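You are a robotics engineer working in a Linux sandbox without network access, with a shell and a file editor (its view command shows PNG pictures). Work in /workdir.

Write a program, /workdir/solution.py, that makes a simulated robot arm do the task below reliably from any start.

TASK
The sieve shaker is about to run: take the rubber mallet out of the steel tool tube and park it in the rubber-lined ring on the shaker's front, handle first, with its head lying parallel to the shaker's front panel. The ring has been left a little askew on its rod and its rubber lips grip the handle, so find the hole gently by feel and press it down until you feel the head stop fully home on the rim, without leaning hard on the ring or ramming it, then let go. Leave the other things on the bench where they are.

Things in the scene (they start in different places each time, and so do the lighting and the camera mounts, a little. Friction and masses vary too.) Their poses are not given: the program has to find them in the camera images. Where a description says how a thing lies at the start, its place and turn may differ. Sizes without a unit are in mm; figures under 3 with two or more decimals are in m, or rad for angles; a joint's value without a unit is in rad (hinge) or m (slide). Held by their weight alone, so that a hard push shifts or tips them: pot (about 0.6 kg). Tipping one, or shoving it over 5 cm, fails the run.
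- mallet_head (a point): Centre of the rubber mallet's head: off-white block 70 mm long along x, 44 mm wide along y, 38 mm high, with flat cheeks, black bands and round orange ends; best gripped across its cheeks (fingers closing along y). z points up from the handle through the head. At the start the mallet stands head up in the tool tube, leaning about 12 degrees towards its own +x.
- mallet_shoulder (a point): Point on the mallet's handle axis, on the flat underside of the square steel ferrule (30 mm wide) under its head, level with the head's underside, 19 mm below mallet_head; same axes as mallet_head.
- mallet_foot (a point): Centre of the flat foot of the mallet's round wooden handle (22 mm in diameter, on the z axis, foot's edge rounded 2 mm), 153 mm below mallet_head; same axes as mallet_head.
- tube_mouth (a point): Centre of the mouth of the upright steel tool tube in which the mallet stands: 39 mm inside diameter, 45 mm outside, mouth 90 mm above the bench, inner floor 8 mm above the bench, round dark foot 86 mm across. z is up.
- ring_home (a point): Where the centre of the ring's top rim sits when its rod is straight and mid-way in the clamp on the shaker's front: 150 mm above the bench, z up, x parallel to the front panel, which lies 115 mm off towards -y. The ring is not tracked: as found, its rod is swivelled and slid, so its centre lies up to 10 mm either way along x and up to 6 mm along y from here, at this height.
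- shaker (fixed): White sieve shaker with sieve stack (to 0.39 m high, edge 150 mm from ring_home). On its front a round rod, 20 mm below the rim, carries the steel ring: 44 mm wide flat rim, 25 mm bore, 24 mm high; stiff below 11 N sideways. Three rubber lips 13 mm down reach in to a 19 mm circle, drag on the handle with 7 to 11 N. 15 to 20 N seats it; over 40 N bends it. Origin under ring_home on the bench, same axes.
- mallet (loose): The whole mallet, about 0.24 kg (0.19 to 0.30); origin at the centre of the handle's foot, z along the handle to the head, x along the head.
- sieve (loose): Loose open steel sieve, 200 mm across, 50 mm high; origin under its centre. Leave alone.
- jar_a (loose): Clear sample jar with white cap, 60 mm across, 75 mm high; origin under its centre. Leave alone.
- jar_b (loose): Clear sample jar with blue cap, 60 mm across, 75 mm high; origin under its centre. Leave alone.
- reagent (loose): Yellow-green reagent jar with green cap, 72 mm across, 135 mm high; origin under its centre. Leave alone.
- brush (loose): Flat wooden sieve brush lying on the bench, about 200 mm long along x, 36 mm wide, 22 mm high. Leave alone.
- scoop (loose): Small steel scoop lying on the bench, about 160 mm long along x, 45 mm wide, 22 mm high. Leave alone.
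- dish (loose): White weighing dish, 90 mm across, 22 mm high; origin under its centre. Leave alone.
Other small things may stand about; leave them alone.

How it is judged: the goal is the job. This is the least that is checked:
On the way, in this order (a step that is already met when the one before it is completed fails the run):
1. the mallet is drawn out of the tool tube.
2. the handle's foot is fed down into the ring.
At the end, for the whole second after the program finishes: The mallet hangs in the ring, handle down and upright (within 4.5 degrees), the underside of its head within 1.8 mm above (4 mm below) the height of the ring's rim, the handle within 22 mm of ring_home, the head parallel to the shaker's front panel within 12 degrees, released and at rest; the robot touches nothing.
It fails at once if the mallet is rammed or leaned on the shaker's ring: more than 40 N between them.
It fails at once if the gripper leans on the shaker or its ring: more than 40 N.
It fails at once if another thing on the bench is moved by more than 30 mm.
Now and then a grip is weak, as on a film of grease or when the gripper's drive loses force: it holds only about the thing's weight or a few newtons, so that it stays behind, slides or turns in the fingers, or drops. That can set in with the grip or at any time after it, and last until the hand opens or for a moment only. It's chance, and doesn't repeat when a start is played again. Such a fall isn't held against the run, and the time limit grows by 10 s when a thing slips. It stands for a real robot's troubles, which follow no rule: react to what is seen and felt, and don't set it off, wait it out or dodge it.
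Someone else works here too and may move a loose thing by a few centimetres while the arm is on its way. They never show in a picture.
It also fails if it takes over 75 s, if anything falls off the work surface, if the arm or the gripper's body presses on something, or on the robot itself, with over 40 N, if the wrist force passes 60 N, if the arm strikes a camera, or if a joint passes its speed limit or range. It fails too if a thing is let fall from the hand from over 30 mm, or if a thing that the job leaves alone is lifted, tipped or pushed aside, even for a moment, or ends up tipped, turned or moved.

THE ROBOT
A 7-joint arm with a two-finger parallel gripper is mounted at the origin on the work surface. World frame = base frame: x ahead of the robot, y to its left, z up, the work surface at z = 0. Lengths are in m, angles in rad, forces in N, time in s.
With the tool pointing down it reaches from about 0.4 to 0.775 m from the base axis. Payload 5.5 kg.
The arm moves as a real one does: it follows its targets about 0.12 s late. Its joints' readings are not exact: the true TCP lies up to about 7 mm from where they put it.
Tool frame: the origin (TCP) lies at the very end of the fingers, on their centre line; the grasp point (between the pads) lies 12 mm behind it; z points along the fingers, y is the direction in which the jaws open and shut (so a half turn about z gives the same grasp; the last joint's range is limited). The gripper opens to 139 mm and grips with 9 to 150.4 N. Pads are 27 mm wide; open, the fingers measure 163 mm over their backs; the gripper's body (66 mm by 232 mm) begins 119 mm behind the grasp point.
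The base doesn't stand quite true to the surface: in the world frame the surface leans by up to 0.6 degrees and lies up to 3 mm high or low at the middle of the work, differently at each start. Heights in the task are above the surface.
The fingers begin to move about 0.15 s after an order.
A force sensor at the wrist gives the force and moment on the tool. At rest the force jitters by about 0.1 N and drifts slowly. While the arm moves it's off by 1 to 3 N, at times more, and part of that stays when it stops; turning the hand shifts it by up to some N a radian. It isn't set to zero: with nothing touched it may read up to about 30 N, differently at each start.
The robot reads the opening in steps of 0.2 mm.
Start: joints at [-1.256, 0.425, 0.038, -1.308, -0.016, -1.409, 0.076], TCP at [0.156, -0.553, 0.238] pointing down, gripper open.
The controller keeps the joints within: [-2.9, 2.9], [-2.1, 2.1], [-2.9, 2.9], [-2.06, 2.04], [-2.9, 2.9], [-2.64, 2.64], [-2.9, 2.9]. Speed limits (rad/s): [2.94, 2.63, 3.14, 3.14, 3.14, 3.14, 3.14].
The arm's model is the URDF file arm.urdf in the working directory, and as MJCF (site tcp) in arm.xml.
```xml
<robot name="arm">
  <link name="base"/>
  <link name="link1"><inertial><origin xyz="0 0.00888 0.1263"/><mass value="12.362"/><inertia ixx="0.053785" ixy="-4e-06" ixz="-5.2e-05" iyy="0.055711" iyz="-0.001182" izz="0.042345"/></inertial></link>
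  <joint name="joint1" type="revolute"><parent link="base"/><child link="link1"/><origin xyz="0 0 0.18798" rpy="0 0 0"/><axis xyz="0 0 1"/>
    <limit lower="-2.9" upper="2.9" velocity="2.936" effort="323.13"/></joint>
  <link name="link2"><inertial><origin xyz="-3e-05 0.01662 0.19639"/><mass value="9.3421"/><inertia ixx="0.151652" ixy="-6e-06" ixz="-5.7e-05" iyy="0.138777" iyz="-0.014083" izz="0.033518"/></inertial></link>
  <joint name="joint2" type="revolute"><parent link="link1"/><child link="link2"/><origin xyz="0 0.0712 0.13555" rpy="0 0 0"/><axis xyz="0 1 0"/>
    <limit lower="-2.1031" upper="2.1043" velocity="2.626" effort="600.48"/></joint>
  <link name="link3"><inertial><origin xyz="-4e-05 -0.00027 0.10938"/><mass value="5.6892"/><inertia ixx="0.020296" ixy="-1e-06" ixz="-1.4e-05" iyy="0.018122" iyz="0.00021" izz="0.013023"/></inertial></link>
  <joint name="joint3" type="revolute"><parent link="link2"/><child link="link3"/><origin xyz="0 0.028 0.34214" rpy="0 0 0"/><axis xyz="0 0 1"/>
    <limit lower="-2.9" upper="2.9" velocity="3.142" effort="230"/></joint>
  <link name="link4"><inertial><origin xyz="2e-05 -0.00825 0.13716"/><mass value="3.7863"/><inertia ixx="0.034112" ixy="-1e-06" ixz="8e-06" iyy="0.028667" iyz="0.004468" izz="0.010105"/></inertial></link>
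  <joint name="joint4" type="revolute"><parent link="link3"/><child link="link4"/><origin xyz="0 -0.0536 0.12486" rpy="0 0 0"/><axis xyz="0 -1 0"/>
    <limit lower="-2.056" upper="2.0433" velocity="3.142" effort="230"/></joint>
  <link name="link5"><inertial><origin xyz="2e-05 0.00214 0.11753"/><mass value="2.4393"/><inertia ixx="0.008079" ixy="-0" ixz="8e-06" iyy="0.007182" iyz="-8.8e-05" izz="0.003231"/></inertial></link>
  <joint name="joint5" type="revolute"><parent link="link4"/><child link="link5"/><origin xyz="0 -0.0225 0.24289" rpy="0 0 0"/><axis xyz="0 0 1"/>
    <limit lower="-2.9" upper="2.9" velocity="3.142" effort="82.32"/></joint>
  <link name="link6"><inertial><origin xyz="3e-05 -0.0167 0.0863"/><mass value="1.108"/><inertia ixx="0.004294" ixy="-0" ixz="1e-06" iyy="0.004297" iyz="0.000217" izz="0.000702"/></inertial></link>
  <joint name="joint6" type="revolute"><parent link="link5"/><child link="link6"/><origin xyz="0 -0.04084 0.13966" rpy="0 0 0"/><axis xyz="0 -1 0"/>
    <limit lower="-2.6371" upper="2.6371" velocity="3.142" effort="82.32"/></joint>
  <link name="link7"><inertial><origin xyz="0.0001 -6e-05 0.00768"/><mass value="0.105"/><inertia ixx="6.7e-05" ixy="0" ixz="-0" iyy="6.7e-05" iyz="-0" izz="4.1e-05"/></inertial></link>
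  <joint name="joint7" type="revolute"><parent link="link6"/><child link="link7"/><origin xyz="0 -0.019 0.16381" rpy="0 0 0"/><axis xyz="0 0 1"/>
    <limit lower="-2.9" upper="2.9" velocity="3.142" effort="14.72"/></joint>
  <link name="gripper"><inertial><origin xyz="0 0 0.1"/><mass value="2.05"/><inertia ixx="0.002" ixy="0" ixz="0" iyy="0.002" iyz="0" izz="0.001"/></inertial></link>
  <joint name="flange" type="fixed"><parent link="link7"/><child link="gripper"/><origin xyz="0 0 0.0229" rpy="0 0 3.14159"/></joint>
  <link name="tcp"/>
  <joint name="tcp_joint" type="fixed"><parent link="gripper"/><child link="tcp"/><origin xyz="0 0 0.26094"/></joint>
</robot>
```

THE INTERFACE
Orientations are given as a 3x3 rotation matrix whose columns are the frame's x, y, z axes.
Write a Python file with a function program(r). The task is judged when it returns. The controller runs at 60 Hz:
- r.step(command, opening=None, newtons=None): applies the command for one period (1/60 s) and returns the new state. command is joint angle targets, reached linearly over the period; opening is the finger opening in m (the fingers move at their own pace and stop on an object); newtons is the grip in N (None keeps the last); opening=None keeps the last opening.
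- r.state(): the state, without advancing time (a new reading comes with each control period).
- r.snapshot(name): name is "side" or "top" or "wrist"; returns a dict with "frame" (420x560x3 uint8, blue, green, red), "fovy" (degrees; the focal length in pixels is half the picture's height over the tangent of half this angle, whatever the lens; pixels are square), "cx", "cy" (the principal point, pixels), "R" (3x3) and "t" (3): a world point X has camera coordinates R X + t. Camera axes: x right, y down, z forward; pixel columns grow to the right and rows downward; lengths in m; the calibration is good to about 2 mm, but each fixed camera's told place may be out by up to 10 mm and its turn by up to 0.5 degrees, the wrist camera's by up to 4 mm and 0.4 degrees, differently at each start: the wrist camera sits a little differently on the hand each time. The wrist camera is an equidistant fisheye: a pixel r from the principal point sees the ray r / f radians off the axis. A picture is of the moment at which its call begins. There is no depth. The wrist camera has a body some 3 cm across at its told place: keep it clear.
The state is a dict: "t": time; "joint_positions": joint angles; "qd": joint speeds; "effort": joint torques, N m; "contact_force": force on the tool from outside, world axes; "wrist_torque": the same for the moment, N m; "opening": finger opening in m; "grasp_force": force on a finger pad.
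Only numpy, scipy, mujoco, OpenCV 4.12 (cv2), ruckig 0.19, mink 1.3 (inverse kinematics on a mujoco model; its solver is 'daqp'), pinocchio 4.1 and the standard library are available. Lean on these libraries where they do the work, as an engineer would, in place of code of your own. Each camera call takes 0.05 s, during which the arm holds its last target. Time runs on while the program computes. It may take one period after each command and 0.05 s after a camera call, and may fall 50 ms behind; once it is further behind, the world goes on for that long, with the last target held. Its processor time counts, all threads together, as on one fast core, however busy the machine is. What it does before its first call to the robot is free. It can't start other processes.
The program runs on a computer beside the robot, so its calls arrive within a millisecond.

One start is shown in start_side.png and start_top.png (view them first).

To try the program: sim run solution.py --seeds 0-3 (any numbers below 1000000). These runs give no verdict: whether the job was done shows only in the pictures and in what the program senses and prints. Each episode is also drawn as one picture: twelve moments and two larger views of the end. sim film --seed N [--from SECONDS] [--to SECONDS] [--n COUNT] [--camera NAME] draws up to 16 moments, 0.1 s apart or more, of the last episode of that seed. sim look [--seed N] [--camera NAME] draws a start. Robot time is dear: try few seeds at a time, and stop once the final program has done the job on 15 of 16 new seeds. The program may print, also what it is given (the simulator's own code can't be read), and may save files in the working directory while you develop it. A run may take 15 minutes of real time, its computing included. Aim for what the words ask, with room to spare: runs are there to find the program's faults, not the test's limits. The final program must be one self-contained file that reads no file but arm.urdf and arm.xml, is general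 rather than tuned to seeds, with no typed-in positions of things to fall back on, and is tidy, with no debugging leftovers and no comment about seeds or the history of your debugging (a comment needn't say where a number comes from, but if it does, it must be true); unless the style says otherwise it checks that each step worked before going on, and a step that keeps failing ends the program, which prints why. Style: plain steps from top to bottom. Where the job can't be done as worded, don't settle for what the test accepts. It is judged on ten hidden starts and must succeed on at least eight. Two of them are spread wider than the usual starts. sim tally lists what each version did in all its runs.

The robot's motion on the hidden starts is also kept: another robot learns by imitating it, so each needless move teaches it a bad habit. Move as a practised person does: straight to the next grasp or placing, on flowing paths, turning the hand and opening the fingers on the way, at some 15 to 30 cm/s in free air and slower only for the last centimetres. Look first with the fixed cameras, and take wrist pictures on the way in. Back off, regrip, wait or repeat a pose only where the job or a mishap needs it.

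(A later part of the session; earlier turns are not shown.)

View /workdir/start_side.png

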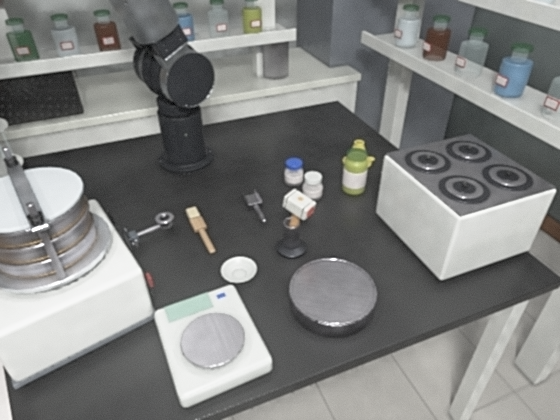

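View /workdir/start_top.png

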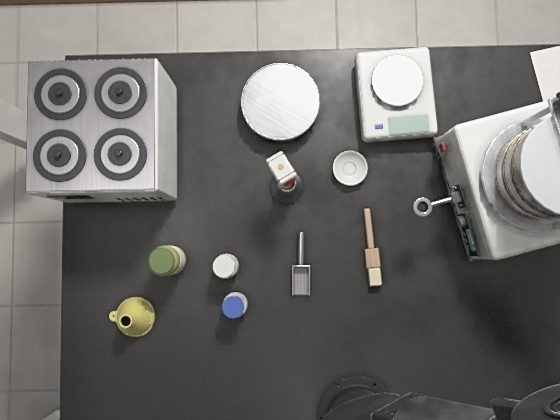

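```bash
cd /workdir/dev; cat > o6.py <<'E'
from o2 import *
ims=[]
for s in (12,8,19):
    v=View(load(s)['top'])
    with contextlib.redirect_stdout(io.StringIO()): R=Ring(v)
    xs=np.arange(-.3,.3,.001);ys=np.arange(.05,-.45,-.001);X,Y=np.meshgrid(xs,ys)
    im=v.colours(v.project(apply(pose([*R.centre[:2],0],R.yaw),np.dstack([X,Y,X*0+.385])))).clip(0,255).astype(np.uint8).copy()
    for g in range(0,600,50): cv2.line(im,(g,0),(g,500),(0,255,0),1);cv2.line(im,(0,g),(600,g),(0,255,0),1)
    ims.append(im)
log,pics=pickle.load(open('data/k30.pkl','rb'))
w=[(s,p) for n,s,p in pics if n=='wrist' and 9.8<s['t']<10.6]
row=np.hstack([cv2.resize(crop(p['frame'],298,235,50,5),(600,500)) for s,p in w[:3]]+[ims[0]*0]*(3-len(w)))
cv2.imwrite('../pics/z.png',np.vstack([np.hstack(ims),row]))
for f in ('k26','k27','k28','k29','k30','k31'):
    log,pics=pickle.load(open(f'data/{f}.pkl','rb'))
    F=np.array([l[3]['contact_force'] for l in log]);i=next(i for i,l in enumerate(log) if l[3]['grasp_force']>5)
    print(f,(F[i-3:i+70]-F[i-10:i-4].mean(0))[::6].T)
E
python3 o6.py
```

View /workdir/pics/z.png

```text
k26 [[-0.1 -0.  -0.4 -0.7 -0.3  0.1  0.2  1.3  0.5  0.5  1.3 -0.3  0.4]
 [-0.1 -0.1  0.3  0.5 -0.2 -0.4  0.  -0.2 -0.5  0.5 -0.4  0.4  0.3]
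 [-0.1 -0.8 -1.1 -4.2 -3.5 -2.8 -2.3 -4.4 -6.2 -5.  -1.7 -0.1 -2.8]]
k27 [[-0.  -0.6  0.9 -0.5 -0.3  0.2  0.3 -0.   0.3 -0.2  0.3  1.   0.6]
 [-0.2 -0.9  2.   0.4  0.4  0.5 -0.4 -0.2 -0.  -0.  -1.1 -0.3 -0.9]
 [-0.2  0.1  1.4 -2.  -1.8 -2.1 -0.4 -0.1 -0.2 -0.  -1.1 -1.  -1.7]]
k28 [[ 0.1  0.4 -0.1 -0.6 -0.3 -0.4  0.4  1.   1.1 -0.  -0.6 -0.2  0.3]
 [-0.   0.1  0.   0.1 -0.5 -0.3 -0.2  0.4  0.6 -0.2  0.1  0.3  0. ]
 [ 0.1  0.3 -0.6 -4.4 -3.  -2.2 -2.1 -4.6 -5.9 -3.2 -2.6 -1.  -2. ]]
k29 [[ 0.1  0.1 -0.  -0.5  0.4 -0.2  0.7  0.9  0.8  0.3  1.5  1.2  0.8]
 [-0.4  0.3 -0.5  0.3  0.2  0.  -0.1  0.7 -0.4  0.2 -0.4  1.1  1.4]
 [ 0.   0.2  0.  -4.5 -3.6 -3.8 -2.  -4.1 -4.9 -4.5 -3.5 -2.  -3. ]]
k30 [[ 0.1 -0.2 -0.7 -0.4  1.   0.   0.2  0.5  0.3  0.2  0.2 -0.1 -0.1]
 [ 0.1 -0.3 -0.3 -0.  -0.1 -0.   0.2 -0.4  0.4 -0.3 -1.7 -0.9 -0.9]
 [ 0.2 -0.2 -1.  -4.3 -3.  -2.3 -2.2 -4.  -4.5 -2.9 -1.8 -1.6 -3.7]]
k31 [[ 0.2 -0.6 -0.6 -1.3  0.1  0.2 -0.1  0.3  0.7  1.2 -0.8  0.1 -0.9]
 [ 0.  -1.3 -1.2  0.8  0.5  0.3 -0.2 -0.1 -0.3  0.9  1.2 -0.2 -0.1]
 [ 0.   0.  -0.  -3.5 -3.1 -2.7 -2.2 -3.3 -3.8 -3.4 -1.7 -0.4 -2.5]]
```

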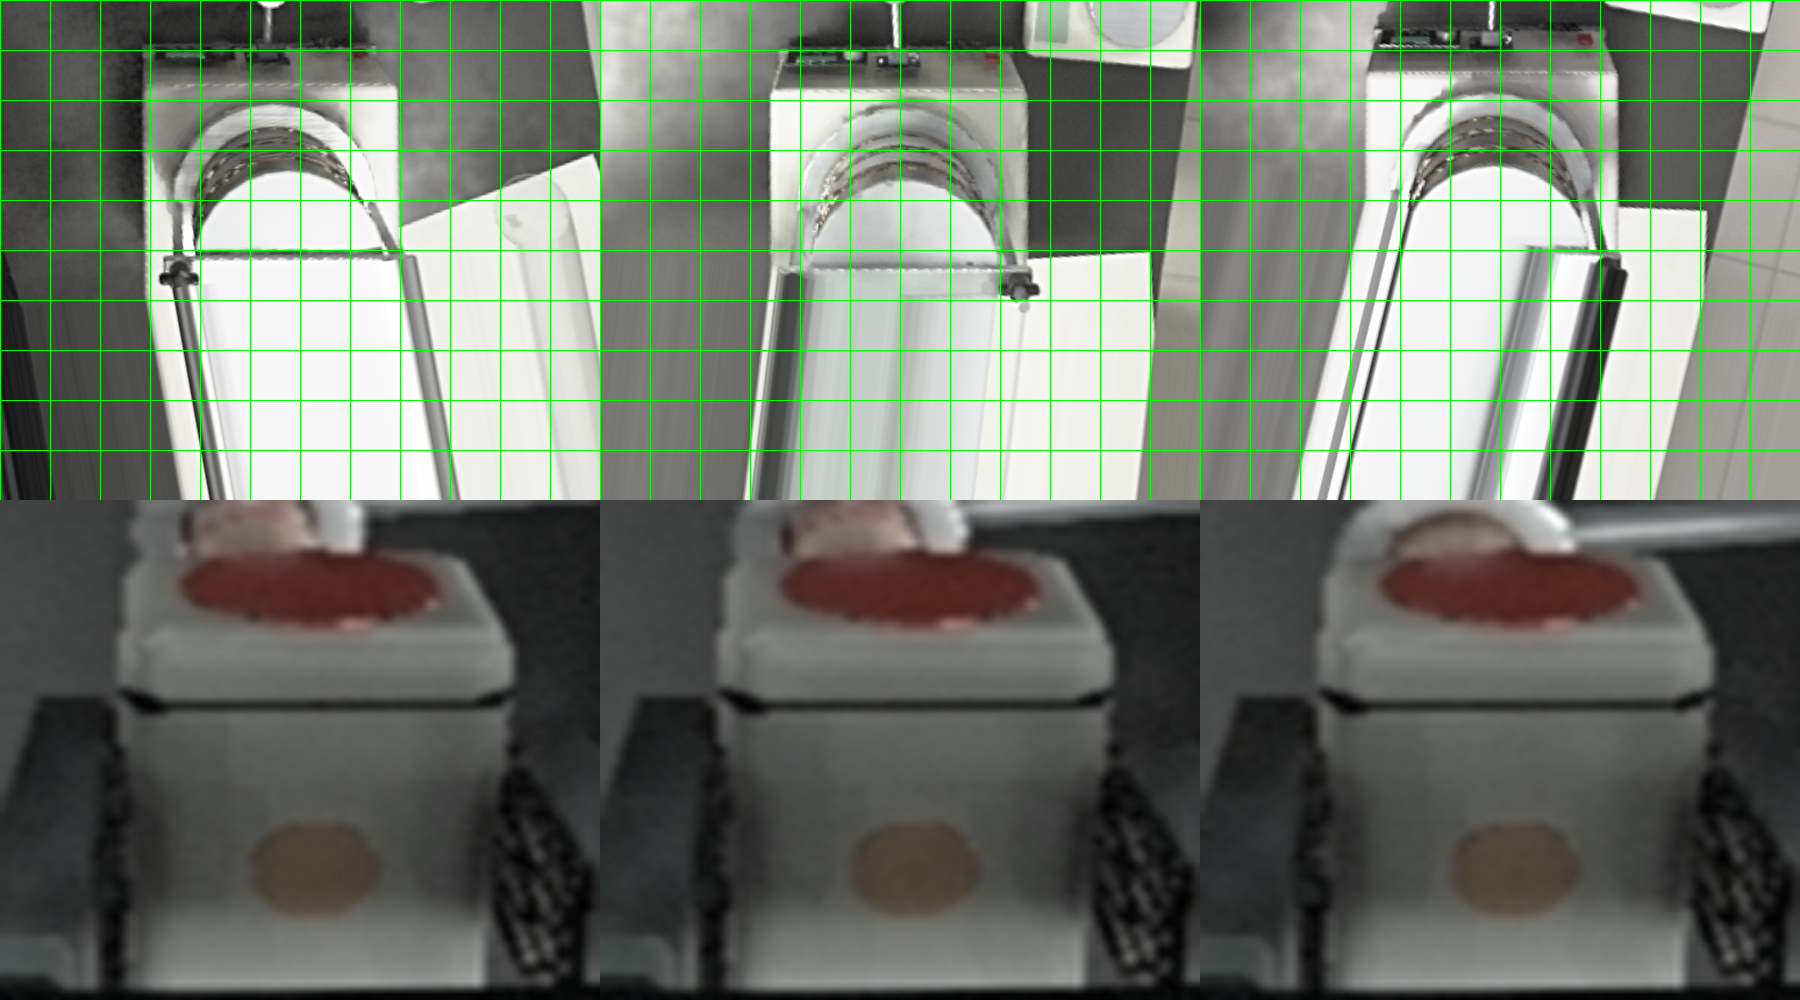

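```bash
cd /workdir; cp solution.py dev/sol_dbg_old.py; cat > solution.py <<'E'
"""Take the mallet out of the tool tube and park it in the ring on the sieve shaker.

The job's steps are in park_mallet, at the end. Poses are 4x4 matrices. The mallet's frame sits
at the centre of its head. The hand's frame sits at the TCP with z pointing back up the fingers
and x towards the wrist camera, so a square grasp gives it the mallet's axes.
"""
from collections import deque
from itertools import product

import cv2
import mink
import mujoco
import numpy as np
import ruckig
from scipy.optimize import least_squares
from scipy.spatial.transform import Rotation

# The robot
DT = 1 / 60
FINGER_DELAY = 0.15
TCP_TO_HAND = np.diag([1.0, -1.0, -1.0, 1.0])
SENSOR_ABOVE_TCP, WRIST_ABOVE_TCP = 0.284, 0.4477
SHOULDER = np.array([0.0, 0.0, 0.3235])
WRIST_REACH = 0.83               # shoulder to wrist, with the elbow still a little bent
FINGER_ROW, BODY_ROW = 222, 270  # wrist picture rows from which the gripper hides things

# The mallet
HEAD_WIDTH, HEAD_HALF_HEIGHT, FOOT_BELOW_HEAD = 0.044, 0.019, 0.153
HANDLE_RADIUS, FOOT_ROUNDING = 0.011, 0.002
LEAN, HEAD_HEIGHT_IN_TUBE = np.radians(11.8), 0.1595

# The shaker
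RIM_HEIGHT, RIM_RADIUS, BORE_RADIUS, LIPS_DEPTH = 0.150, 0.022, 0.0125, 0.013
ROD_BEND = np.radians(1.3)       # how far the ring tips forward under the seating load
CLAMP_POST = (-0.13, -0.25, 0)   # the sieve clamp's nearer post, from the ring in the shaker's axes

# The handling
FAST, NEAR = 0.27, 0.12          # m/s in free air and close to things
APPROACH_OPENING, GRIP_DEPTH = 0.1, 0.012
GRIP_FORCE, FULL_GRIP_FORCE = 100.0, 150.0
TOUCH_FORCE, SEAT_FORCE = 4.5, 15.5
SLIDE_LIMIT = 0.004              # how far the head may slide in the fingers before a new grip
CARRY_HEIGHT = RIM_HEIGHT + 0.025 + FOOT_BELOW_HEAD
TRIES = 4


class Failure(Exception):
    """The job cannot go on."""


class Dropped(Failure):
    """The fingers have lost the mallet."""


class Missed(Failure):
    """The foot has not gone into the ring."""


# ---------------------------------------------------------------- geometry

def pose(xyz=(0, 0, 0), yaw=0.0, pitch=0.0, roll=0.0):
    T = np.eye(4)
    T[:3, :3] = Rotation.from_euler("ZYX", [yaw, pitch, roll]).as_matrix()
    T[:3, 3] = xyz
    return T


def coordinates(T):
    """x, y, z, yaw, pitch, roll of a pose."""
    return np.r_[T[:3, 3], Rotation.from_matrix(T[:3, :3]).as_euler("ZYX")]


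def apply(T, points):
    return np.asarray(points) @ T[:3, :3].T + T[:3, 3]


def nudged(T, steps):
    """T shifted by steps[..., :3] and turned in place by the rotation vector steps[..., 3:]."""
    out = np.tile(T, steps.shape[:-1] + (1, 1))
    out[..., :3, :3] = Rotation.from_rotvec(steps[..., 3:]).as_matrix() @ T[:3, :3]
    out[..., :3, 3] += steps[..., :3]
    return out


def shifted(T, offset):
    return nudged(T, np.r_[offset, 0.0, 0.0, 0.0])


def variations(T, x=(0,), y=(0,), z=(0,), turn_y=(0,), turn_z=(0,)):
    """T nudged by every combination of the given shifts and turns."""
    return nudged(T, np.stack(np.meshgrid(x, y, z, [0.0], turn_y, turn_z), -1).reshape(-1, 6))


def unit(v):
    return v / (np.linalg.norm(v, axis=-1, keepdims=True) + 1e-12)


def circle(count):
    angles = np.arange(count) * 2 * np.pi / count
    return np.c_[np.cos(angles), np.sin(angles), np.zeros(count)]


def span(reach, step):
    count = round(reach / step)
    return np.arange(-count, count + 1) * step


def level_grid(xs, ys, height):
    return np.stack(np.meshgrid(xs, ys, [height], indexing="ij"), -1)[:, :, 0]


# ---------------------------------------------------------------- pictures

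TAN, RED, GREY = np.array([[-1, 0, 1], [0, -1, 1], [1 / 3, 1 / 3, 1 / 3]])  # blue, green, red mixes
PLAN_STEP = 0.002
BENCH_XS, BENCH_YS = np.arange(0.25, 0.85, PLAN_STEP), np.arange(-0.45, 0.55, PLAN_STEP)


class View:
    """A picture with its calibration."""

    def __init__(self, shot, wrist=False):
        self.image, self.wrist = shot["frame"].astype(np.float32), wrist
        self.focal = len(self.image) / 2 / np.tan(np.radians(shot["fovy"]) / 2)
        self.centre = np.array([shot["cx"], shot["cy"]])
        self.last_row = BODY_ROW if wrist else len(self.image) - 3
        self.to_camera = np.eye(4)
        self.to_camera[:3, :3], self.to_camera[:3, 3] = shot["R"], shot["t"]
        self.eye = np.linalg.inv(self.to_camera)[:3, 3]

    def project(self, points):
        p = apply(self.to_camera, points)
        if self.wrist:
            off_axis = np.hypot(p[..., :1], p[..., 1:2]) + 1e-12
            return p[..., :2] * (np.arctan2(off_axis, p[..., 2:]) / off_axis * self.focal) + self.centre
        return p[..., :2] / p[..., 2:] * self.focal + self.centre

    def shows(self, pixels):
        u, v = pixels[..., 0], pixels[..., 1]
        return (u > 2) & (u < self.image.shape[1] - 3) & (v > 2) & (v < self.last_row)

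    def colours(self, pixels, interpolation=cv2.INTER_LINEAR):
        return cv2.remap(self.image, pixels.astype(np.float32), None, interpolation,
                         borderMode=cv2.BORDER_REPLICATE)

    def plan(self, grid):
        """The picture resampled on a level grid of points, lightly smoothed."""
        return cv2.GaussianBlur(self.colours(self.project(grid)), (0, 0), 0.8)


def around(plan, radius):
    """For each cell of a plan, the values on a circle about that cell."""
    offsets = np.round(circle(16)[:, :2] * radius / PLAN_STEP).astype(int)
    return np.array([np.roll(plan, tuple(offset), (0, 1)) for offset in offsets])


def peaks(grid, score, count):
    score, found = score.copy(), []
    for _ in range(count):
        found.append(grid[np.unravel_index(score.argmax(), score.shape)])
        score[np.linalg.norm(grid - found[-1], axis=-1) < 0.02] = -np.inf
    return found


def subpixel_peak(response, offsets):
    """Place and height of each row's peak; the height is 0 if it lies at the row's end."""
    top = response.argmax(1)
    i, rows = top.clip(1, response.shape[1] - 2), np.arange(len(response))
    a, b, c = response[rows, i - 1], response[rows, i], response[rows, i + 1]
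    fraction = (a - c) / (2 * np.minimum(a - 2 * b + c, -1e-6))
    return offsets[i] + fraction.clip(-1, 1) * (offsets[1] - offsets[0]), b * (top == i)


def fit_circle(view, centre, radius, spokes, edge_strength):
    """Centre of a level circle whose edge is seen along the given directions, or None.

    edge_strength rates the difference in colour between just inside and just outside the edge.
    """
    if len(spokes) < 12:
        return None
    radii = radius + span(0.0055, 0.00025)
    for _ in range(2):
        colours = view.colours(view.project(centre + spokes[:, None] * radii[:, None]), cv2.INTER_CUBIC)
        edge, strength = subpixel_peak(edge_strength(colours[:, :-8] - colours[:, 8:]), radii[4:-4])
        use = strength > 4
        fit = least_squares(lambda p: np.r_[(spokes[use, :2] @ p + radius - edge[use]) / 6e-4, p / 0.004],
                            [0, 0], loss="soft_l1", x_scale=1e-3, max_nfev=10)
        centre = centre + [*fit.x, 0]
    return centre if np.sum(np.abs(fit.fun[:-2]) < 2.5) >= 0.65 * len(spokes) else None


def spokes_past_head(view, mallet, centre, radius):
    """The directions in which a circle below the held mallet's head shows past its outer end."""
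    spokes = circle(72)
    head_row = view.project(apply(mallet, [[0.036, 0, -0.016], [0.036, 0, 0.016]]))[:, 1].min()
    return spokes[view.project(centre + radius * spokes)[:, 1] < min(head_row - 2, FINGER_ROW)]


# ---------------------------------------------------------------- seeing the ring

def spot_ring(view, grid):
    """The grid point that looks most like the centre of a steel rim with a dark bore, or None."""
    grey = view.plan(grid).mean(2)
    rim = around(grey, (RIM_RADIUS + BORE_RADIUS) / 2)
    over_bore = np.sort(rim - around(grey, 0.008), 0)[2]
    over_bench = np.sort(np.abs(rim - around(grey, RIM_RADIUS + 0.005)), 0)[3]
    score = np.minimum(over_bore, 2 * over_bench + 0.3 * over_bore)
    return peaks(grid, score, 1)[0] if score.max() > 12 else None


def panel_direction(view, ring_centre):
    """Yaw of the shaker: the direction along which the edges of its front panel run."""
    yaws = np.radians(span(60, 1))
    strip = level_grid(span(0.13, 0.004), -np.arange(0.07, 0.17, 0.001), 0.0)
    profiles = [view.colours(view.project(apply(pose(ring_centre, yaw), strip))).mean((0, 2)) for yaw in yaws]
    return yaws[np.square(np.diff(profiles)).sum(1).argmax()]


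class Ring:
    """The centre of the ring's rim and the shaker's yaw, as last seen."""

    def __init__(self, top_view):
        self.centre = spot_ring(top_view, level_grid(BENCH_XS, BENCH_YS, RIM_HEIGHT))
        if self.centre is None:
            raise Failure("the ring is not to be seen")
        self.yaw = panel_direction(top_view, self.centre)

    def fit_rim(self, view, guess, spokes):
        centre = fit_circle(view, guess, RIM_RADIUS, spokes, lambda change: np.abs(change @ GREY))
        if centre is not None:
            self.centre = centre
        return centre is not None

    def sight(self, view):
        """Update from a wrist picture of the whole ring. Returns whether it was found."""
        if not view.shows(view.project(self.centre + RIM_RADIUS * circle(8))).all():
            return False
        (x, y, z), window = self.centre, span(0.054, PLAN_STEP)
        guess = spot_ring(view, level_grid(x + window, y + window, z))
        return guess is not None and self.fit_rim(view, guess, circle(40))

    def refine(self, view, mallet):
        """Update from the part of the rim that shows past the head of the held mallet."""
        self.fit_rim(view, self.centre, spokes_past_head(view, mallet, self.centre, RIM_RADIUS))

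    def mallet_over(self, foot_height, aside=(0, 0)):
        """The pose of an upright mallet, parallel to the panel, with its foot over the rim."""
        return pose(self.centre, self.yaw) @ pose([*aside, foot_height + FOOT_BELOW_HEAD])


# ---------------------------------------------------------------- seeing the mallet

def mallet_marks():
    """Outlines of the head's tan dot, orange ends and black bands.

    Columns: point, tangent, face normal, colour mix, whether it is a thin line.
    """
    marks = []
    for c, s, _ in circle(20):
        marks.append(([0.00715 * c, 0.00715 * s, 0.0194], [-s, c, 0], [0, 0, 1], TAN, False))
        for end in (1, -1):
            marks.append(([end * 0.0354, end * 0.016 * c, 0.016 * s], [0, -end * s, c], [end, 0, 0], RED, False))
    for end, y in product((1, -1), np.linspace(-0.014, 0.014, 10)):
        marks.append(([end * 0.025, y, 0.019], [0, 1, 0], [0, 0, 1], -GREY, True))
    return [np.array(column) for column in zip(*marks)]


def mallet_contrasts():
    """Pairs of points on and off the head's coloured patches. Columns: on, off, normal, colour mix."""
    pairs = []
    for c, s, _ in circle(6):
        pairs.append(([0.003 * c, 0.003 * s, 0.019], [0.012 * c, 0.012 * s, 0.019], [0, 0, 1], TAN / 25))
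        for end in (1, -1):
            pairs.append(([end * 0.035, 0.008 * c, 0.006 * s], [end * 0.035, 0.021 * c, 0.026 * s],
                          [end, 0, 0], RED / 40))
    for side, x in product((1, -1), (-0.018, 0, 0.018)):
        pairs.append(([x, side * 0.017, 0.019], [x, side * 0.027, 0.019], [0, 0, 1], GREY / 40))
    return [np.array(column) for column in zip(*pairs)]


MARKS, CONTRASTS = mallet_marks(), mallet_contrasts()


def search_mallet(view, candidates):
    """The candidate pose that looks most like the mallet, and about how many contrasts it meets."""
    on, off, normal, mix = CONTRASTS
    turns, places = candidates[:, :3, :3].transpose(0, 2, 1), candidates[:, None, :3, 3]
    points = on @ turns + places
    on_px, off_px = view.project(points), view.project(off @ turns + places)
    contrast = ((view.colours(on_px) - view.colours(off_px)) * mix).sum(2)
    facing = (unit(view.eye - points) * (normal @ turns)).sum(2) > 0.03
    score = (np.tanh(contrast).clip(-0.3, 1) * (facing & view.shows(on_px) & view.shows(off_px))).sum(1)
    return candidates[score.argmax()], score.max()


def fit_mallet(view, guess, freedom, axes=np.eye(3)):
    """The pose that fits the head's outlines, or None if too few of them are found.

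    freedom holds the shifts and turns from the guess that are to be expected along the axes.
    """
    point, tangent, normal, mix, is_line = MARKS
    basis, x = np.kron(np.eye(2), axes) * freedom, np.zeros(6)
    for reach in (4, 2):
        T = nudged(guess, basis @ x)
        pixels = view.project(apply(T, point))
        along = unit(view.project(apply(T, point + 1e-4 * tangent)) - pixels)
        across, offsets = np.c_[-along[:, 1], along[:, 0]], span(reach + 1, 0.25)
        colours = view.colours(pixels[:, None] + offsets[:, None] * across[:, None], cv2.INTER_CUBIC)
        profile = (colours * mix[:, None]).sum(2)
        before, middle, after = profile[:, :-8], profile[:, 4:-4], profile[:, 8:]
        response = np.where(is_line[:, None], middle - (before + after) / 2, before - after)
        offset, strength = subpixel_peak(response, offsets[4:-4])
        facing = (unit(view.eye - apply(T, point)) * (normal @ T[:3, :3].T)).sum(1) > 0.1
        visible = facing & view.shows(pixels)
        use = visible & (strength > 6)
        seen = (pixels + offset[:, None] * across)[use]

        def misfit(x):
            drawn = view.project(apply(nudged(guess, basis @ x), point[use]))
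            return np.r_[((drawn - seen) * across[use]).sum(1) / 0.5, x]

        fit = least_squares(misfit, x, loss="soft_l1", max_nfev=6)
        x = fit.x
    matches = np.sum(np.abs(fit.fun[:-6]) < 2)
    return nudged(guess, basis @ x) if matches >= max(18, 0.45 * visible.sum()) else None


def spot_standing_mallet(view):
    """Rough pose of the mallet in its tube, from the tan dot on its white head."""
    grid = level_grid(BENCH_XS, BENCH_YS, HEAD_HEIGHT_IN_TUBE + HEAD_HALF_HEIGHT)
    plan = view.plan(grid)
    tan, white = plan @ TAN.astype(np.float32), plan.min(2) / 255
    dotness = (tan - around(tan, 0.015).max(0)) * around(white, 0.015).min(0) ** 2
    below_dot = pose([0, 0, -HEAD_HALF_HEIGHT])
    candidates = [pose(dot, yaw, lean) @ below_dot
                  for dot, yaw, lean in product(peaks(grid, dotness, 6), np.radians(span(90, 6)), (LEAN, -LEAN))]
    mallet, score = search_mallet(view, np.array(candidates))
    if score < 8:
        raise Failure("the mallet is not to be seen")
    return mallet


def aimed_at(mallet, point):
    """The mallet turned about the dot on its head so that its handle runs through the point."""
    dot = apply(mallet, [0, 0, HEAD_HALF_HEIGHT])
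    turn, _ = Rotation.align_vectors([dot - point], [mallet[:3, 2]])
    turned = nudged(mallet, np.r_[0, 0, 0, turn.as_rotvec()])
    return shifted(turned, dot - apply(turned, [0, 0, HEAD_HALF_HEIGHT]))


def tube_pivot(mallet):
    """The point on the tube's axis through which the handle of a leaning mallet runs."""
    return apply(mallet, [0, 0, -0.110])


def track_standing_mallet(view, guess, pivot):
    """The pose of the mallet in the tube from a wrist picture, even if it has been moved, or None.

    It keeps the guessed lean or, given the tube's pivot, leans whichever way its head lies from there.
    """
    near, wide = span(0.009, 0.003), span(0.08, 0.004)
    mallet, score = search_mallet(view, variations(guess, near, near, turn_z=np.radians(span(8, 8))))
    if score < 10 or pivot is not None:
        mallet, _ = search_mallet(view, variations(guess, wide, wide))
        mallet, score = search_mallet(view, variations(mallet, near, near, turn_z=np.radians(span(80, 5))))
    if score < 7:
        return None
    freedom = [0.005, 0.005, 0.004, 1e-4, 1e-4, 0.2]
    mallet = fit_mallet(view, mallet if pivot is None else aimed_at(mallet, pivot), freedom)
    if mallet is None or pivot is None:
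        return mallet
    return fit_mallet(view, aimed_at(mallet, pivot), freedom)


# ---------------------------------------------------------------- the arm and its grip

class Arm:
    """Cartesian motion of the hand. Moves that overlap in time add up to one flowing path."""

    def __init__(self, robot):
        model = mujoco.MjModel.from_xml_path("arm.xml")
        self.commanded, self.measured = mink.Configuration(model), mink.Configuration(model)
        self.reach_task = mink.FrameTask("tcp", "site", 1.0, 0.5, lm_damping=1e-3)
        self.elbow_task = mink.PostureTask(model, cost=[0, 0, 0.02, 0, 0, 0, 0], gain=0.02)
        self.elbow_task.set_target(np.zeros(7))
        self.limits = [mink.ConfigurationLimit(model),
                       mink.VelocityLimit(model, {f"joint{i}": 1.8 for i in range(1, 8)})]
        self.robot, self.state = robot, robot.state()
        self.commanded.update(self.state["joint_positions"])
        self.goal, self.moves = coordinates(self.hand()), []
        self.opening, self.newtons = None, None
        self.wrenches, self.zero = deque(maxlen=26), np.zeros(6)

    def hand(self):
        self.measured.update(self.state["joint_positions"])
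        return self.measured.get_transform_frame_to_world("tcp", "site").as_matrix() @ TCP_TO_HAND

    def target(self):
        """Coordinates of the hand's present target: the goal, less what the moves have yet to cover."""
        return self.goal - sum(direction * profile.at_time(clock)[0][0]
                               for direction, profile, clock in self.moves)

    def time_left(self):
        return max((profile.duration - clock for _, profile, clock in self.moves), default=0.0)

    def start(self, hand, speed):
        """Begin a move from the last goal to the given pose, on top of any move under way."""
        goal = coordinates(hand)
        change = goal - self.goal
        length = max(np.linalg.norm(change[:3]), 0.25 * np.linalg.norm(change[3:]), 1e-6)
        limits, profile = ruckig.InputParameter(1), ruckig.Trajectory(1)
        limits.current_position, limits.target_position = [length], [0.0]
        limits.max_velocity, limits.max_acceleration, limits.max_jerk = [speed], [0.7], [4.0]
        ruckig.Ruckig(1).calculate(limits, profile)
        self.moves.append((change / length, profile, 0.0))
        self.goal = goal

    def stop(self):
        """End all moves, and take back the height by which the target had run ahead of the hand."""
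        self.goal, self.moves = self.target(), []
        self.goal[2] = self.hand()[2, 3]

    def step(self, velocity=(0, 0, 0), dt=DT):
        """One control period: advance the moves by dt, and drift at the given velocity."""
        self.goal[:3] += np.multiply(velocity, dt)
        self.moves = [(direction, profile, clock + dt) for direction, profile, clock in self.moves
                      if clock + dt < profile.duration]
        target = self.target()
        self.reach_task.set_target(mink.SE3.from_matrix(pose(target[:3], *target[3:]) @ TCP_TO_HAND))
        speeds = mink.solve_ik(self.commanded, [self.reach_task, self.elbow_task], dt, "daqp",
                               damping=1e-6, limits=self.limits)
        self.commanded.integrate_inplace(speeds, dt)
        self.state = self.robot.step(self.commanded.q, self.opening, self.newtons)
        self.wrenches.append(np.r_[self.state["contact_force"], self.state["wrist_torque"]])

    def run(self, until_left=0.0):
        while self.time_left() > until_left:
            self.step()

    def go(self, hand, speed, until_left=0.0):
        self.start(hand, speed)
        self.run(until_left)

    def wait(self, seconds):
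        for _ in range(round(seconds / DT)):
            self.step()

    def look(self, velocity=(0, 0, 0)):
        """A wrist picture and the hand's pose in it.

        The target stands still during the camera call, so it runs ahead just before and catches
        up just after, and the arm glides on.
        """
        self.step(velocity, 2.5 * DT)
        view, hand = View(self.robot.snapshot("wrist"), wrist=True), self.hand()
        self.step(velocity, 2.5 * DT)
        return view, hand

    def tare(self, periods=8, ago=0):
        """Zero the wrist sensor on its readings over some periods, ending some periods ago."""
        self.zero = np.mean(list(self.wrenches)[::-1][ago:ago + periods], 0)

    def wrench(self, periods=3):
        return np.mean(list(self.wrenches)[-periods:], 0) - self.zero

    def open_fingers(self, width):
        self.opening, start = width, self.state["opening"]
        for _ in range(round(1.5 / DT)):
            self.step()
            if self.state["opening"] > start + 0.75 * (width - start):
                return
        raise Failure("the fingers do not open")


class Grip:
    """Closes the fingers on the head and keeps track of the mallet's pose in the hand."""

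    def __init__(self, arm, mallet):
        self.arm, self.unseen, self.feet = arm, 0, []
        arm.opening, arm.newtons = 0.0, GRIP_FORCE
        arm.wait(FINGER_DELAY + 0.05)
        for _ in range(round(0.5 / DT)):
            if arm.state["grasp_force"] > 0.8 * GRIP_FORCE:
                break
            arm.step()
        # The pads square the cheeks up and centre them; only the pitch is the mallet's own.
        x, _, z, _, pitch, _ = coordinates(np.linalg.inv(arm.hand()) @ mallet)
        self.held = pose([x, 0, z], pitch=pitch)
        self.watch(*arm.look(), first=True)
        self.first_height = self.held[2, 3]

    def mallet(self):
        return self.arm.hand() @ self.held

    def foot(self):
        return apply(self.mallet(), [0, 0, -FOOT_BELOW_HEAD])

    def hand_for(self, mallet):
        return mallet @ np.linalg.inv(self.held)

    def slid(self):
        """How far the head has moved up (+) or down (-) the fingers since they closed."""
        return self.held[2, 3] - self.first_height

    def weak(self):
        return self.arm.state["grasp_force"] < 0.6 * GRIP_FORCE

    def feel(self):
        """Raise Dropped if the fingers have shut past the head; squeeze harder if they slacken."""
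        if self.arm.state["opening"] < HEAD_WIDTH - 0.006:
            raise Dropped("the mallet has slipped out of the fingers")
        if self.weak():
            self.arm.newtons = FULL_GRIP_FORCE

    def run(self, until_left=0.0):
        while self.arm.time_left() > until_left:
            self.arm.step()
            self.feel()

    def watch(self, view, hand, first=False):
        """Check the head's pose in the hand, and measure it anew if it has shifted."""
        self.feel()
        axes, to_hand = hand[:3, :3], np.linalg.inv(hand)
        seen = fit_mallet(view, hand @ self.held, [0.003, 0.003, 0.002, 1e-4, 1e-4, 0.01], axes)
        allowed = [0.0018, 0.007, 0.005] if first else [0.0008, 0.0008, 0.0025]
        if seen is None or np.any(np.abs(to_hand @ seen - self.held)[:3, 3] > allowed):
            grid = variations(self.held, x=span(0.032, 0.004), z=span(0.03, 0.006),
                              turn_y=np.radians(span(24, 8)))
            seen, _ = search_mallet(view, hand @ grid)
            for _ in range(2):
                if seen is not None:
                    seen = fit_mallet(view, seen, [0.005, 0.002, 0.01, 1e-4, 0.15, 0.01], axes)
            if seen is not None:
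                self.held, self.feet = to_hand @ seen, []
        elif first:
            self.held = to_hand @ seen
        self.unseen = self.unseen + 1 if seen is None else 0
        if self.unseen > 4:
            raise Failure("the head is not to be seen between the fingers")

    def sight_foot(self, view, hand):
        """Correct the handle's direction by the foot's edge, if that shows past the head."""
        mallet = hand @ self.held
        foot = apply(mallet, [0, 0, FOOT_ROUNDING - FOOT_BELOW_HEAD])
        spokes = spokes_past_head(view, mallet, foot, HANDLE_RADIUS)
        seen = fit_circle(view, foot, HANDLE_RADIUS, spokes, lambda change: change @ TAN)
        if seen is not None:
            self.feet.append(apply(np.linalg.inv(hand), seen))
            self.held = aimed_at(self.held, np.median(self.feet, 0))


# ---------------------------------------------------------------- from the tube to the ring

def grasp_pose(mallet):
    """Across the cheeks, tilted a little outwards so that the wrist camera sees the foot past the
    head, or back towards the robot as far as the reach demands."""
    lifted = pose([*mallet[:2, 3], CARRY_HEIGHT], coordinates(mallet)[3])
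    for tilt in np.radians(np.arange(6, -25, -1)):
        on_head = pose(pitch=tilt) @ pose([0, 0, -GRIP_DEPTH])
        wrists = [apply(T @ on_head, [0, 0, WRIST_ABOVE_TCP]) for T in (mallet, lifted)]
        if np.linalg.norm(wrists - SHOULDER, axis=1).max() < WRIST_REACH:
            return mallet @ on_head
    raise Failure("the mallet is out of reach")


def hover_pose(mallet):
    """Over the head, a little nearer the robot and less tilted than the grasp."""
    x, y, z, yaw, pitch, roll = coordinates(grasp_pose(mallet))
    return pose([x, y, z + 0.09] - 0.02 * unit(np.array([x, y, 0])), yaw, pitch - 0.06, roll)


def head_for_mallet(arm, mallet, ring):
    """Set off for the mallet in a low arc that keeps clear of the post of the shaker's clamp."""
    start, end = arm.goal, coordinates(hover_pose(mallet))
    post = apply(pose(ring.centre, ring.yaw), CLAMP_POST)[:2]
    way = end[:2] - start[:2]
    share = np.clip((post - start[:2]) @ way / (way @ way), 0.2, 0.5)
    via = start + share * (end - start)
    left = unit(np.array([-way[1], way[0]]))
    via[:2] += left * max(0.14 - (via[:2] - post) @ left, 0)
    arm.opening = APPROACH_OPENING
    arm.go(pose([*via[:2], 0.29], *via[3:]), FAST, until_left=0.56)
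    arm.start(hover_pose(mallet), FAST)


def descend_on_mallet(arm, mallet, pivot):
    """Bring the open fingers down round the head, correcting by wrist pictures on the way."""
    for _ in range(TRIES):
        arm.run(until_left=0.55)
        seen = track_standing_mallet(arm.look()[0], mallet, pivot)
        if seen is None:
            arm.run()
            continue
        mallet = seen
        arm.go(hover_pose(mallet), FAST, until_left=0.4)
        arm.go(grasp_pose(mallet), NEAR, until_left=0.62)
        seen = track_standing_mallet(arm.look()[0], mallet, pivot)
        if seen is not None and np.linalg.norm(seen[:3, 3] - mallet[:3, 3]) < 0.012:
            arm.go(grasp_pose(seen), NEAR)
            return seen
        mallet = mallet if seen is None else seen
        arm.stop()
        arm.go(hover_pose(mallet), NEAR)
    raise Failure("the mallet is not to be seen in the tube")


def draw_out(arm, grip, mallet):
    """Lift the mallet out, bringing it upright over the tube. Returns whether the grip holds."""
    eased = grip.hand_for(shifted(mallet, [0, 0, 0.022]))
    lifted = grip.hand_for(pose([*tube_pivot(mallet)[:2], CARRY_HEIGHT], coordinates(mallet)[3]))
    for goal, speed, until_left in ((eased, 0.07, 0.33), (lifted, 0.2, 0.58)):
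        arm.start(goal, speed)
        while arm.time_left() > until_left and not grip.weak():
            arm.step()
            grip.feel()
        if grip.weak():
            return False
        grip.watch(*arm.look())
        if grip.slid() < -SLIDE_LIMIT:
            return False
    return True


def put_back(arm, grip, mallet):
    """Lower the slipping mallet, if it has come up at all, to where it stood in the tube."""
    arm.stop()
    arm.wait(0.15)
    for clearance, speed in ((0.02, NEAR), (0.004, 0.03)):
        grip.watch(*arm.look())
        if grip.mallet()[2, 3] > mallet[2, 3] + clearance + 0.002:
            arm.tare()
            arm.start(grip.hand_for(shifted(mallet, [0, 0, clearance])), speed)
            while arm.time_left() > 0:
                arm.step()
                grip.feel()
                if arm.wrench()[2] > 6:
                    arm.stop()
                    return


def step_aside(arm, grip, ring):
    """Lift the foot clear of the ring and move to where the wrist camera sees all of the ring."""
    rise = ring.centre[2] + 0.025 - grip.foot()[2]
    arm.stop()
    arm.go(shifted(arm.hand(), [0, 0, rise]), NEAR, until_left=0.15)
    arm.go(grip.hand_for(ring.mallet_over(0.025, aside=(-0.03, 0.06))), NEAR)


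def carry_to_ring(arm, grip, ring):
    """Bring the foot down to just over the bore, sighting the ring and the foot on the way."""
    for _ in range(TRIES):
        x, y, z, yaw, pitch, _ = coordinates(grip.hand_for(ring.mallet_over(0.025, aside=(-0.012, 0.015))))
        arm.start(pose([x, y, z], yaw, max(pitch, 0)), FAST)  # tilted back, the hand hides the ring
        sighted = False
        for until_left in (0.85, 0.48):
            grip.run(until_left)
            view, hand = arm.look()
            grip.watch(view, hand)
            grip.sight_foot(view, hand)
            sighted |= ring.sight(view)
        if sighted:
            break
        step_aside(arm, grip, ring)
    else:
        raise Failure("the wrist camera does not find the ring")
    arm.start(grip.hand_for(ring.mallet_over(0.016)), NEAR)
    grip.run(until_left=0.12)
    view, hand = arm.look()
    grip.watch(view, hand)
    grip.sight_foot(view, hand)
    ring.refine(view, hand @ grip.held)
    arm.start(grip.hand_for(ring.mallet_over(0.016)), NEAR)
    for _ in range(20):
        arm.step([0, 0, -0.025])
    arm.tare()


def fetch_mallet(arm, mallet, ring):
    """Take the mallet out of the tube and carry it over the ring. Returns the grip."""
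    pivot = None
    for _ in range(TRIES):
        mallet = descend_on_mallet(arm, mallet, pivot)
        pivot = tube_pivot(mallet)
        try:
            grip = Grip(arm, mallet)
            # The head's height over the bench is known, so it tells how high the rim is.
            ring.centre[2] = grip.mallet()[2, 3] - HEAD_HEIGHT_IN_TUBE + RIM_HEIGHT
            if draw_out(arm, grip, mallet):
                carry_to_ring(arm, grip, ring)
                return grip
            print("The grip is slipping; grasping again.")
            put_back(arm, grip, mallet)
        except Dropped:
            print("The mallet has slipped out of the fingers; looking for it in the tube.")
            arm.stop()
        arm.open_fingers(APPROACH_OPENING)
        arm.go(hover_pose(mallet), FAST)
    raise Failure("the mallet keeps slipping in the fingers")


# ---------------------------------------------------------------- into the ring

def yielding(force, threshold):
    """Sideways velocity that gives way to a push from the ring beyond the threshold."""
    return unit(force[:2]) * np.clip(0.0012 * (np.linalg.norm(force[:2]) - threshold), 0, 0.008)


def away_from_touch(arm, grip):
    """Bearing from the side of the foot that rests on the rim towards the foot's middle."""
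    force, moment = np.split(arm.wrench(periods=12), 2)
    lever = grip.foot() - apply(arm.hand(), [0, 0, SENSOR_ABOVE_TCP])
    about_foot = moment - np.cross(lever, force)
    return np.arctan2(-about_foot[0], about_foot[1])


def search_path(bearing):
    """Sideways velocities, one per period: out along the bearing, round, and so on further out."""
    speed, spacing = 0.012, 0.0027
    for radius in spacing * np.arange(1, 4):
        for _ in range(round(spacing / speed / DT)):
            yield speed * np.array([np.cos(bearing), np.sin(bearing)])
        for angle in bearing + np.arange(0, 2 * np.pi, speed * DT / radius):
            yield speed * np.array([-np.sin(angle), np.cos(angle)])


def feel_into_bore(arm, grip, ring):
    """Lower the foot into the bore and as far as the lips. Returns whether the grip holds.

    If the foot lands on the rim, the wrist moment tells which side of it is touching: it slides
    the other way under a light load, and circles if that is not enough, until it drops in.
    More load is allowed only further down, where the lips are.
    """
    rim_zone = 0.0075
    touching, search = 0, None
    for period in range(round(15 / DT)):
        force, depth = arm.wrench()[:3], ring.centre[2] - grip.foot()[2]
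        if np.linalg.norm(grip.foot()[:2] - ring.centre[:2]) > 0.016:
            break
        if depth > LIPS_DEPTH + 0.005:
            return True
        in_contact, on_rim = force[2] > 2, depth < rim_zone or touching * DT > 1.5
        if in_contact and on_rim and touching == 0:
            arm.stop()
            arm.tare(periods=18, ago=8)
        touching += in_contact
        sideways = yielding(force, 1.5 + 0.7 * force[2] * on_rim)
        if in_contact and on_rim and touching * DT > 0.24 and not sideways.any():
            search = search or search_path(away_from_touch(arm, grip))
            sideways = next(search, None)
            if sideways is None:
                break
        load = min(TOUCH_FORCE + 2000 * max(depth - rim_zone, 0), SEAT_FORCE)
        descent = 0.002 * (load - force[2]) + 0.014 * np.clip(1 - force[2] / 2, 0, 1)
        velocity = [*sideways, -np.clip(descent, -0.01, 0.022)]
        if period % 15 == 14 and (search or depth > rim_zone):
            grip.watch(*arm.look(velocity))
        else:
            arm.step(velocity)
        if grip.slid() > SLIDE_LIMIT:
            return False
    raise Missed("the foot does not find the bore")


def press_home(arm, grip, ring):
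    """Push the handle down until the head stops on the rim. Returns whether the grip holds."""
    speed, drags, leaning = 0.02, [0.0], False
    for period in range(round(10 / DT)):
        force = arm.wrench()[:3]
        gap = grip.mallet()[2, 3] - HEAD_HALF_HEIGHT - ring.centre[2]
        seat_force = np.clip(np.median(drags) + 5, SEAT_FORCE, 19)
        tips_would_hit_rim = gap < 0.025 and grip.held[2, 3] > HEAD_HALF_HEIGHT - 0.002
        if grip.slid() > SLIDE_LIMIT or tips_would_hit_rim or gap < -0.013:
            return False
        if period * DT > 1.2 and max(drags) == 0:
            raise Missed("the lips do not drag on the handle")
        if force[2] > seat_force and gap < 0.006:
            grip.watch(*arm.look())
            return grip.slid() < SLIDE_LIMIT and arm.wrench()[2] > seat_force - 2
        if force[2] > seat_force + 3 and speed > 0.02:
            arm.stop()
        if gap < 0.02 and not leaning:
            # Lean with the bending rod, so that the head lands flat on the rim.
            arm.start(pose(arm.goal[:3], *arm.goal[3:5], arm.goal[5] - ROD_BEND), 0.02)
            leaning = True
        if force[2] > 4.5:
            drags.append(force[2])
        gliding = force[2] > 4.5 and not grip.weak()
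        allowed = np.clip(3.5 * (gap - 0.004), 0.011, 0.08 if gliding else 0.025)
        speed = min(speed + 0.3 * DT, allowed * np.clip((seat_force + 3 - force[2]) / 6, -0.2, 1))
        velocity = [*yielding(force, 1.0) * (gap > 0.005), -speed]
        if period % 12 == 0 and (gap > 0.006 or not gliding):
            grip.watch(*arm.look(velocity))
        else:
            arm.step(velocity)
    raise Failure("the handle jams in the ring")


def regrip_in_ring(arm, grip, ring):
    """Take the head afresh while the ring carries the mallet, and set it upright again."""
    arm.stop()
    mallet, arm.opening = grip.mallet(), HEAD_WIDTH + 0.014
    arm.wait(0.1)
    # Barely in the ring, the mallet would topple in the time it takes to shift the fingers.
    if ring.centre[2] - grip.foot()[2] > 0.04:
        arm.go(grasp_pose(mallet), NEAR, until_left=0.1)
    grip = Grip(arm, mallet)
    mallet = grip.mallet()
    above_lips = min(mallet[2, 3] - ring.centre[2] + LIPS_DEPTH, FOOT_BELOW_HEAD)
    upright = pose(apply(mallet, [0, 0, -above_lips]) + [0, 0, above_lips], ring.yaw)
    arm.go(grip.hand_for(upright), 0.05)
    return grip


def put_in_ring(arm, grip, ring):
    """Feed the handle into the ring and press the head home. Returns the grip."""
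    for _ in range(TRIES + 1):
        try:
            if feel_into_bore(arm, grip, ring) and press_home(arm, grip, ring):
                return grip
            print("The head has slid in the fingers; gripping again.")
            grip = regrip_in_ring(arm, grip, ring)
        except Missed as reason:
            print(f"Looking again: {reason}.")
            step_aside(arm, grip, ring)
            carry_to_ring(arm, grip, ring)
    raise Failure("the mallet does not go home in the ring")


def let_go(arm, grip):
    """Ease off the load, open the fingers, rise clear, and check that the mallet stays home."""
    for _ in range(20):
        arm.step([0, 0, 0.0008 * (arm.wrench()[2] - 4)])
    seated = grip.mallet()
    arm.open_fingers(0.07)
    arm.go(shifted(arm.hand(), [0, 0, 0.05]), 0.18)
    parked = fit_mallet(arm.look()[0], seated, [0.003, 0.003, 0.005, 0.03, 0.03, 0.1])
    if parked is None or np.linalg.norm(parked[:3, 3] - seated[:3, 3]) > 0.008:
        raise Failure("the mallet has not stayed home in the ring")


# ---------------------------------------------------------------- the job

def park_mallet(robot):
    arm = Arm(robot)

    # 1. Find the ring and the mallet with the top camera.
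    top = View(robot.snapshot("top"))
    ring, mallet = Ring(top), spot_standing_mallet(top)

    # 2. Draw the mallet out of the tube and carry it over the ring.
    head_for_mallet(arm, mallet, ring)
    grip = fetch_mallet(arm, mallet, ring)

    # 3. Feed the handle into the ring and press the head home.
    grip = put_in_ring(arm, grip, ring)

    # 4. Let go and withdraw.
    let_go(arm, grip)


def program(r):
    try:
        park_mallet(r)
        print("The mallet is parked in the ring.")
    except Failure as reason:
        print(f"Stopped: {reason}.")
E
cd dev; python3 - <<'E'
from o2 import *
for s in range(24):
    v=View(load(s)['top']);r=Ring(v);m=coordinates(spot_standing_mallet(v));print(s,np.degrees(r.yaw).round(),np.degrees(m[3:5]),end='; ')
E
cd ..
cat > dev/inject.json <<'E'
{"patch":[["    head_for_mallet(arm, mallet, ring)\n    grip","    a_=ring.yaw*1000; mallet=nudged(mallet,np.r_[.045*np.cos(a_),.045*np.sin(a_),0,0,0,.3]); print('OFF',np.cos(a_),np.sin(a_))\n    head_for_mallet(arm, mallet, ring)\n    grip"],
["    ring.refine(view, hand @ grip.held)\n","    ring.refine(view, hand @ grip.held)\n    a_=ring.yaw*1000; off=0.0045*np.array([np.cos(a_),np.sin(a_),0]); ring.centre=ring.centre+off\n"]]}
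E
dev/run.sh dev/w.py 32-35 l | grep -v drawn; cd dev; cat > vel.py <<'E'
from k import *
import sys
im=np.full((200*len(sys.argv[1:]),1600,3),255,np.uint8)
for j,f in enumerate(sys.argv[1:]):
    log,pics=pickle.load(open(f'data/{f}.pkl','rb'))
    T=np.array([l[3]['t'] for l in log]);P=np.array([fk(l[3]['joint_positions'])[0] for l in log]);F=np.array([l[3]['contact_force'][2] for l in log])
    v=np.linalg.norm(P[2:]-P[:-2],axis=1)/(T[2:]-T[:-2])
    for t in range(21): cv2.line(im,(t*80,200*j),(t*80,200*j+200),(220,220,220))
    cv2.polylines(im,[np.c_[T[1:-1]*80,200*j+190-v*500].astype(np.int32)],False,(200,0,0))
    cv2.polylines(im,[np.c_[T*80,200*j+150-(F-F[-1])*6].astype(np.int32)],False,(0,0,200))
    print(f,'min radius',np.hypot(P[:,0],P[:,1]).min().round(3),'max |q4|',max(abs(l[0][3]) for l in log).round(2))
cv2.imwrite('../pics/z.png',im)
E
python3 vel.py l32 l33 l34 l35
```

View /workdir/pics/z.png

```text
0 -16.0 [18.  11.8]; 1 -10.0 [-18.   11.8]; 2 -14.0 [-30.   11.8]; 3 11.0 [12.  11.8]; 4 -12.0 [-24.   11.8]; 5 -13.0 [-12.   11.8]; 6 -3.0 [-12.   11.8]; 7 -7.0 [24.  11.8]; 8 8.0 [-6.  11.8]; 9 3.0 [30.  11.8]; 10 -8.0 [24.  11.8]; 11 -10.0 [-30.   11.8]; 12 -10.0 [-24.   11.8]; 13 3.0 [-6.  11.8]; 14 10.0 [18.  11.8]; 15 -13.0 [-12.   11.8]; 16 -4.0 [24.  11.8]; 17 -8.0 [ 6.  11.8]; 18 -13.0 [ 6.  11.8]; 19 14.0 [24.  11.8]; 20 1.0 [30.  11.8]; 21 -12.0 [-30.   11.8]; 22 3.0 [24.  11.8]; 23 -12.0 [-24.   11.8]; seed 32: ran (19.28 s, 0.15 s of it while the program computed)
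  peaks (forces smoothed over 0.04 s; joint_speed as a share of its limit): {'wrist_N': 20.42, 'joint_speed': 0.37}
  printed:
    OFF 0.7660444431189763 0.6427876096865414
    The mallet is parked in the ring.
seed 33: ran (16.23 s, 0.13 s of it while the program computed)
  peaks (forces smoothed over 0.04 s; joint_speed as a share of its limit): {'wrist_N': 19.15, 'joint_speed': 0.24}
  printed:
    OFF 0.7660444431189763 0.6427876096865414
    The mallet is parked in the ring.
seed 34: ran (17.71 s, 0.14 s of it while the program computed)
  peaks (forces smoothed over 0.04 s; joint_speed as a share of its limit): {'wrist_N': 20.38, 'joint_speed': 0.35}
  printed:
    OFF 0.7660444431189757 0.642787609686542
    The mallet is parked in the ring.
seed 35: ran (16.32 s, 0.13 s of it while the program computed)
  peaks (forces smoothed over 0.04 s; joint_speed as a share of its limit): {'wrist_N': 18.96, 'joint_speed': 0.23}
  printed:
    OFF -0.5000000000000093 0.8660254037844333
    The mallet is parked in the ring.
4 run
l32 min radius 0.334 max |q4| 1.77
l33 min radius 0.373 max |q4| 1.64
l34 min radius 0.378 max |q4| 1.72
l35 min radius 0.424 max |q4| 1.53
```

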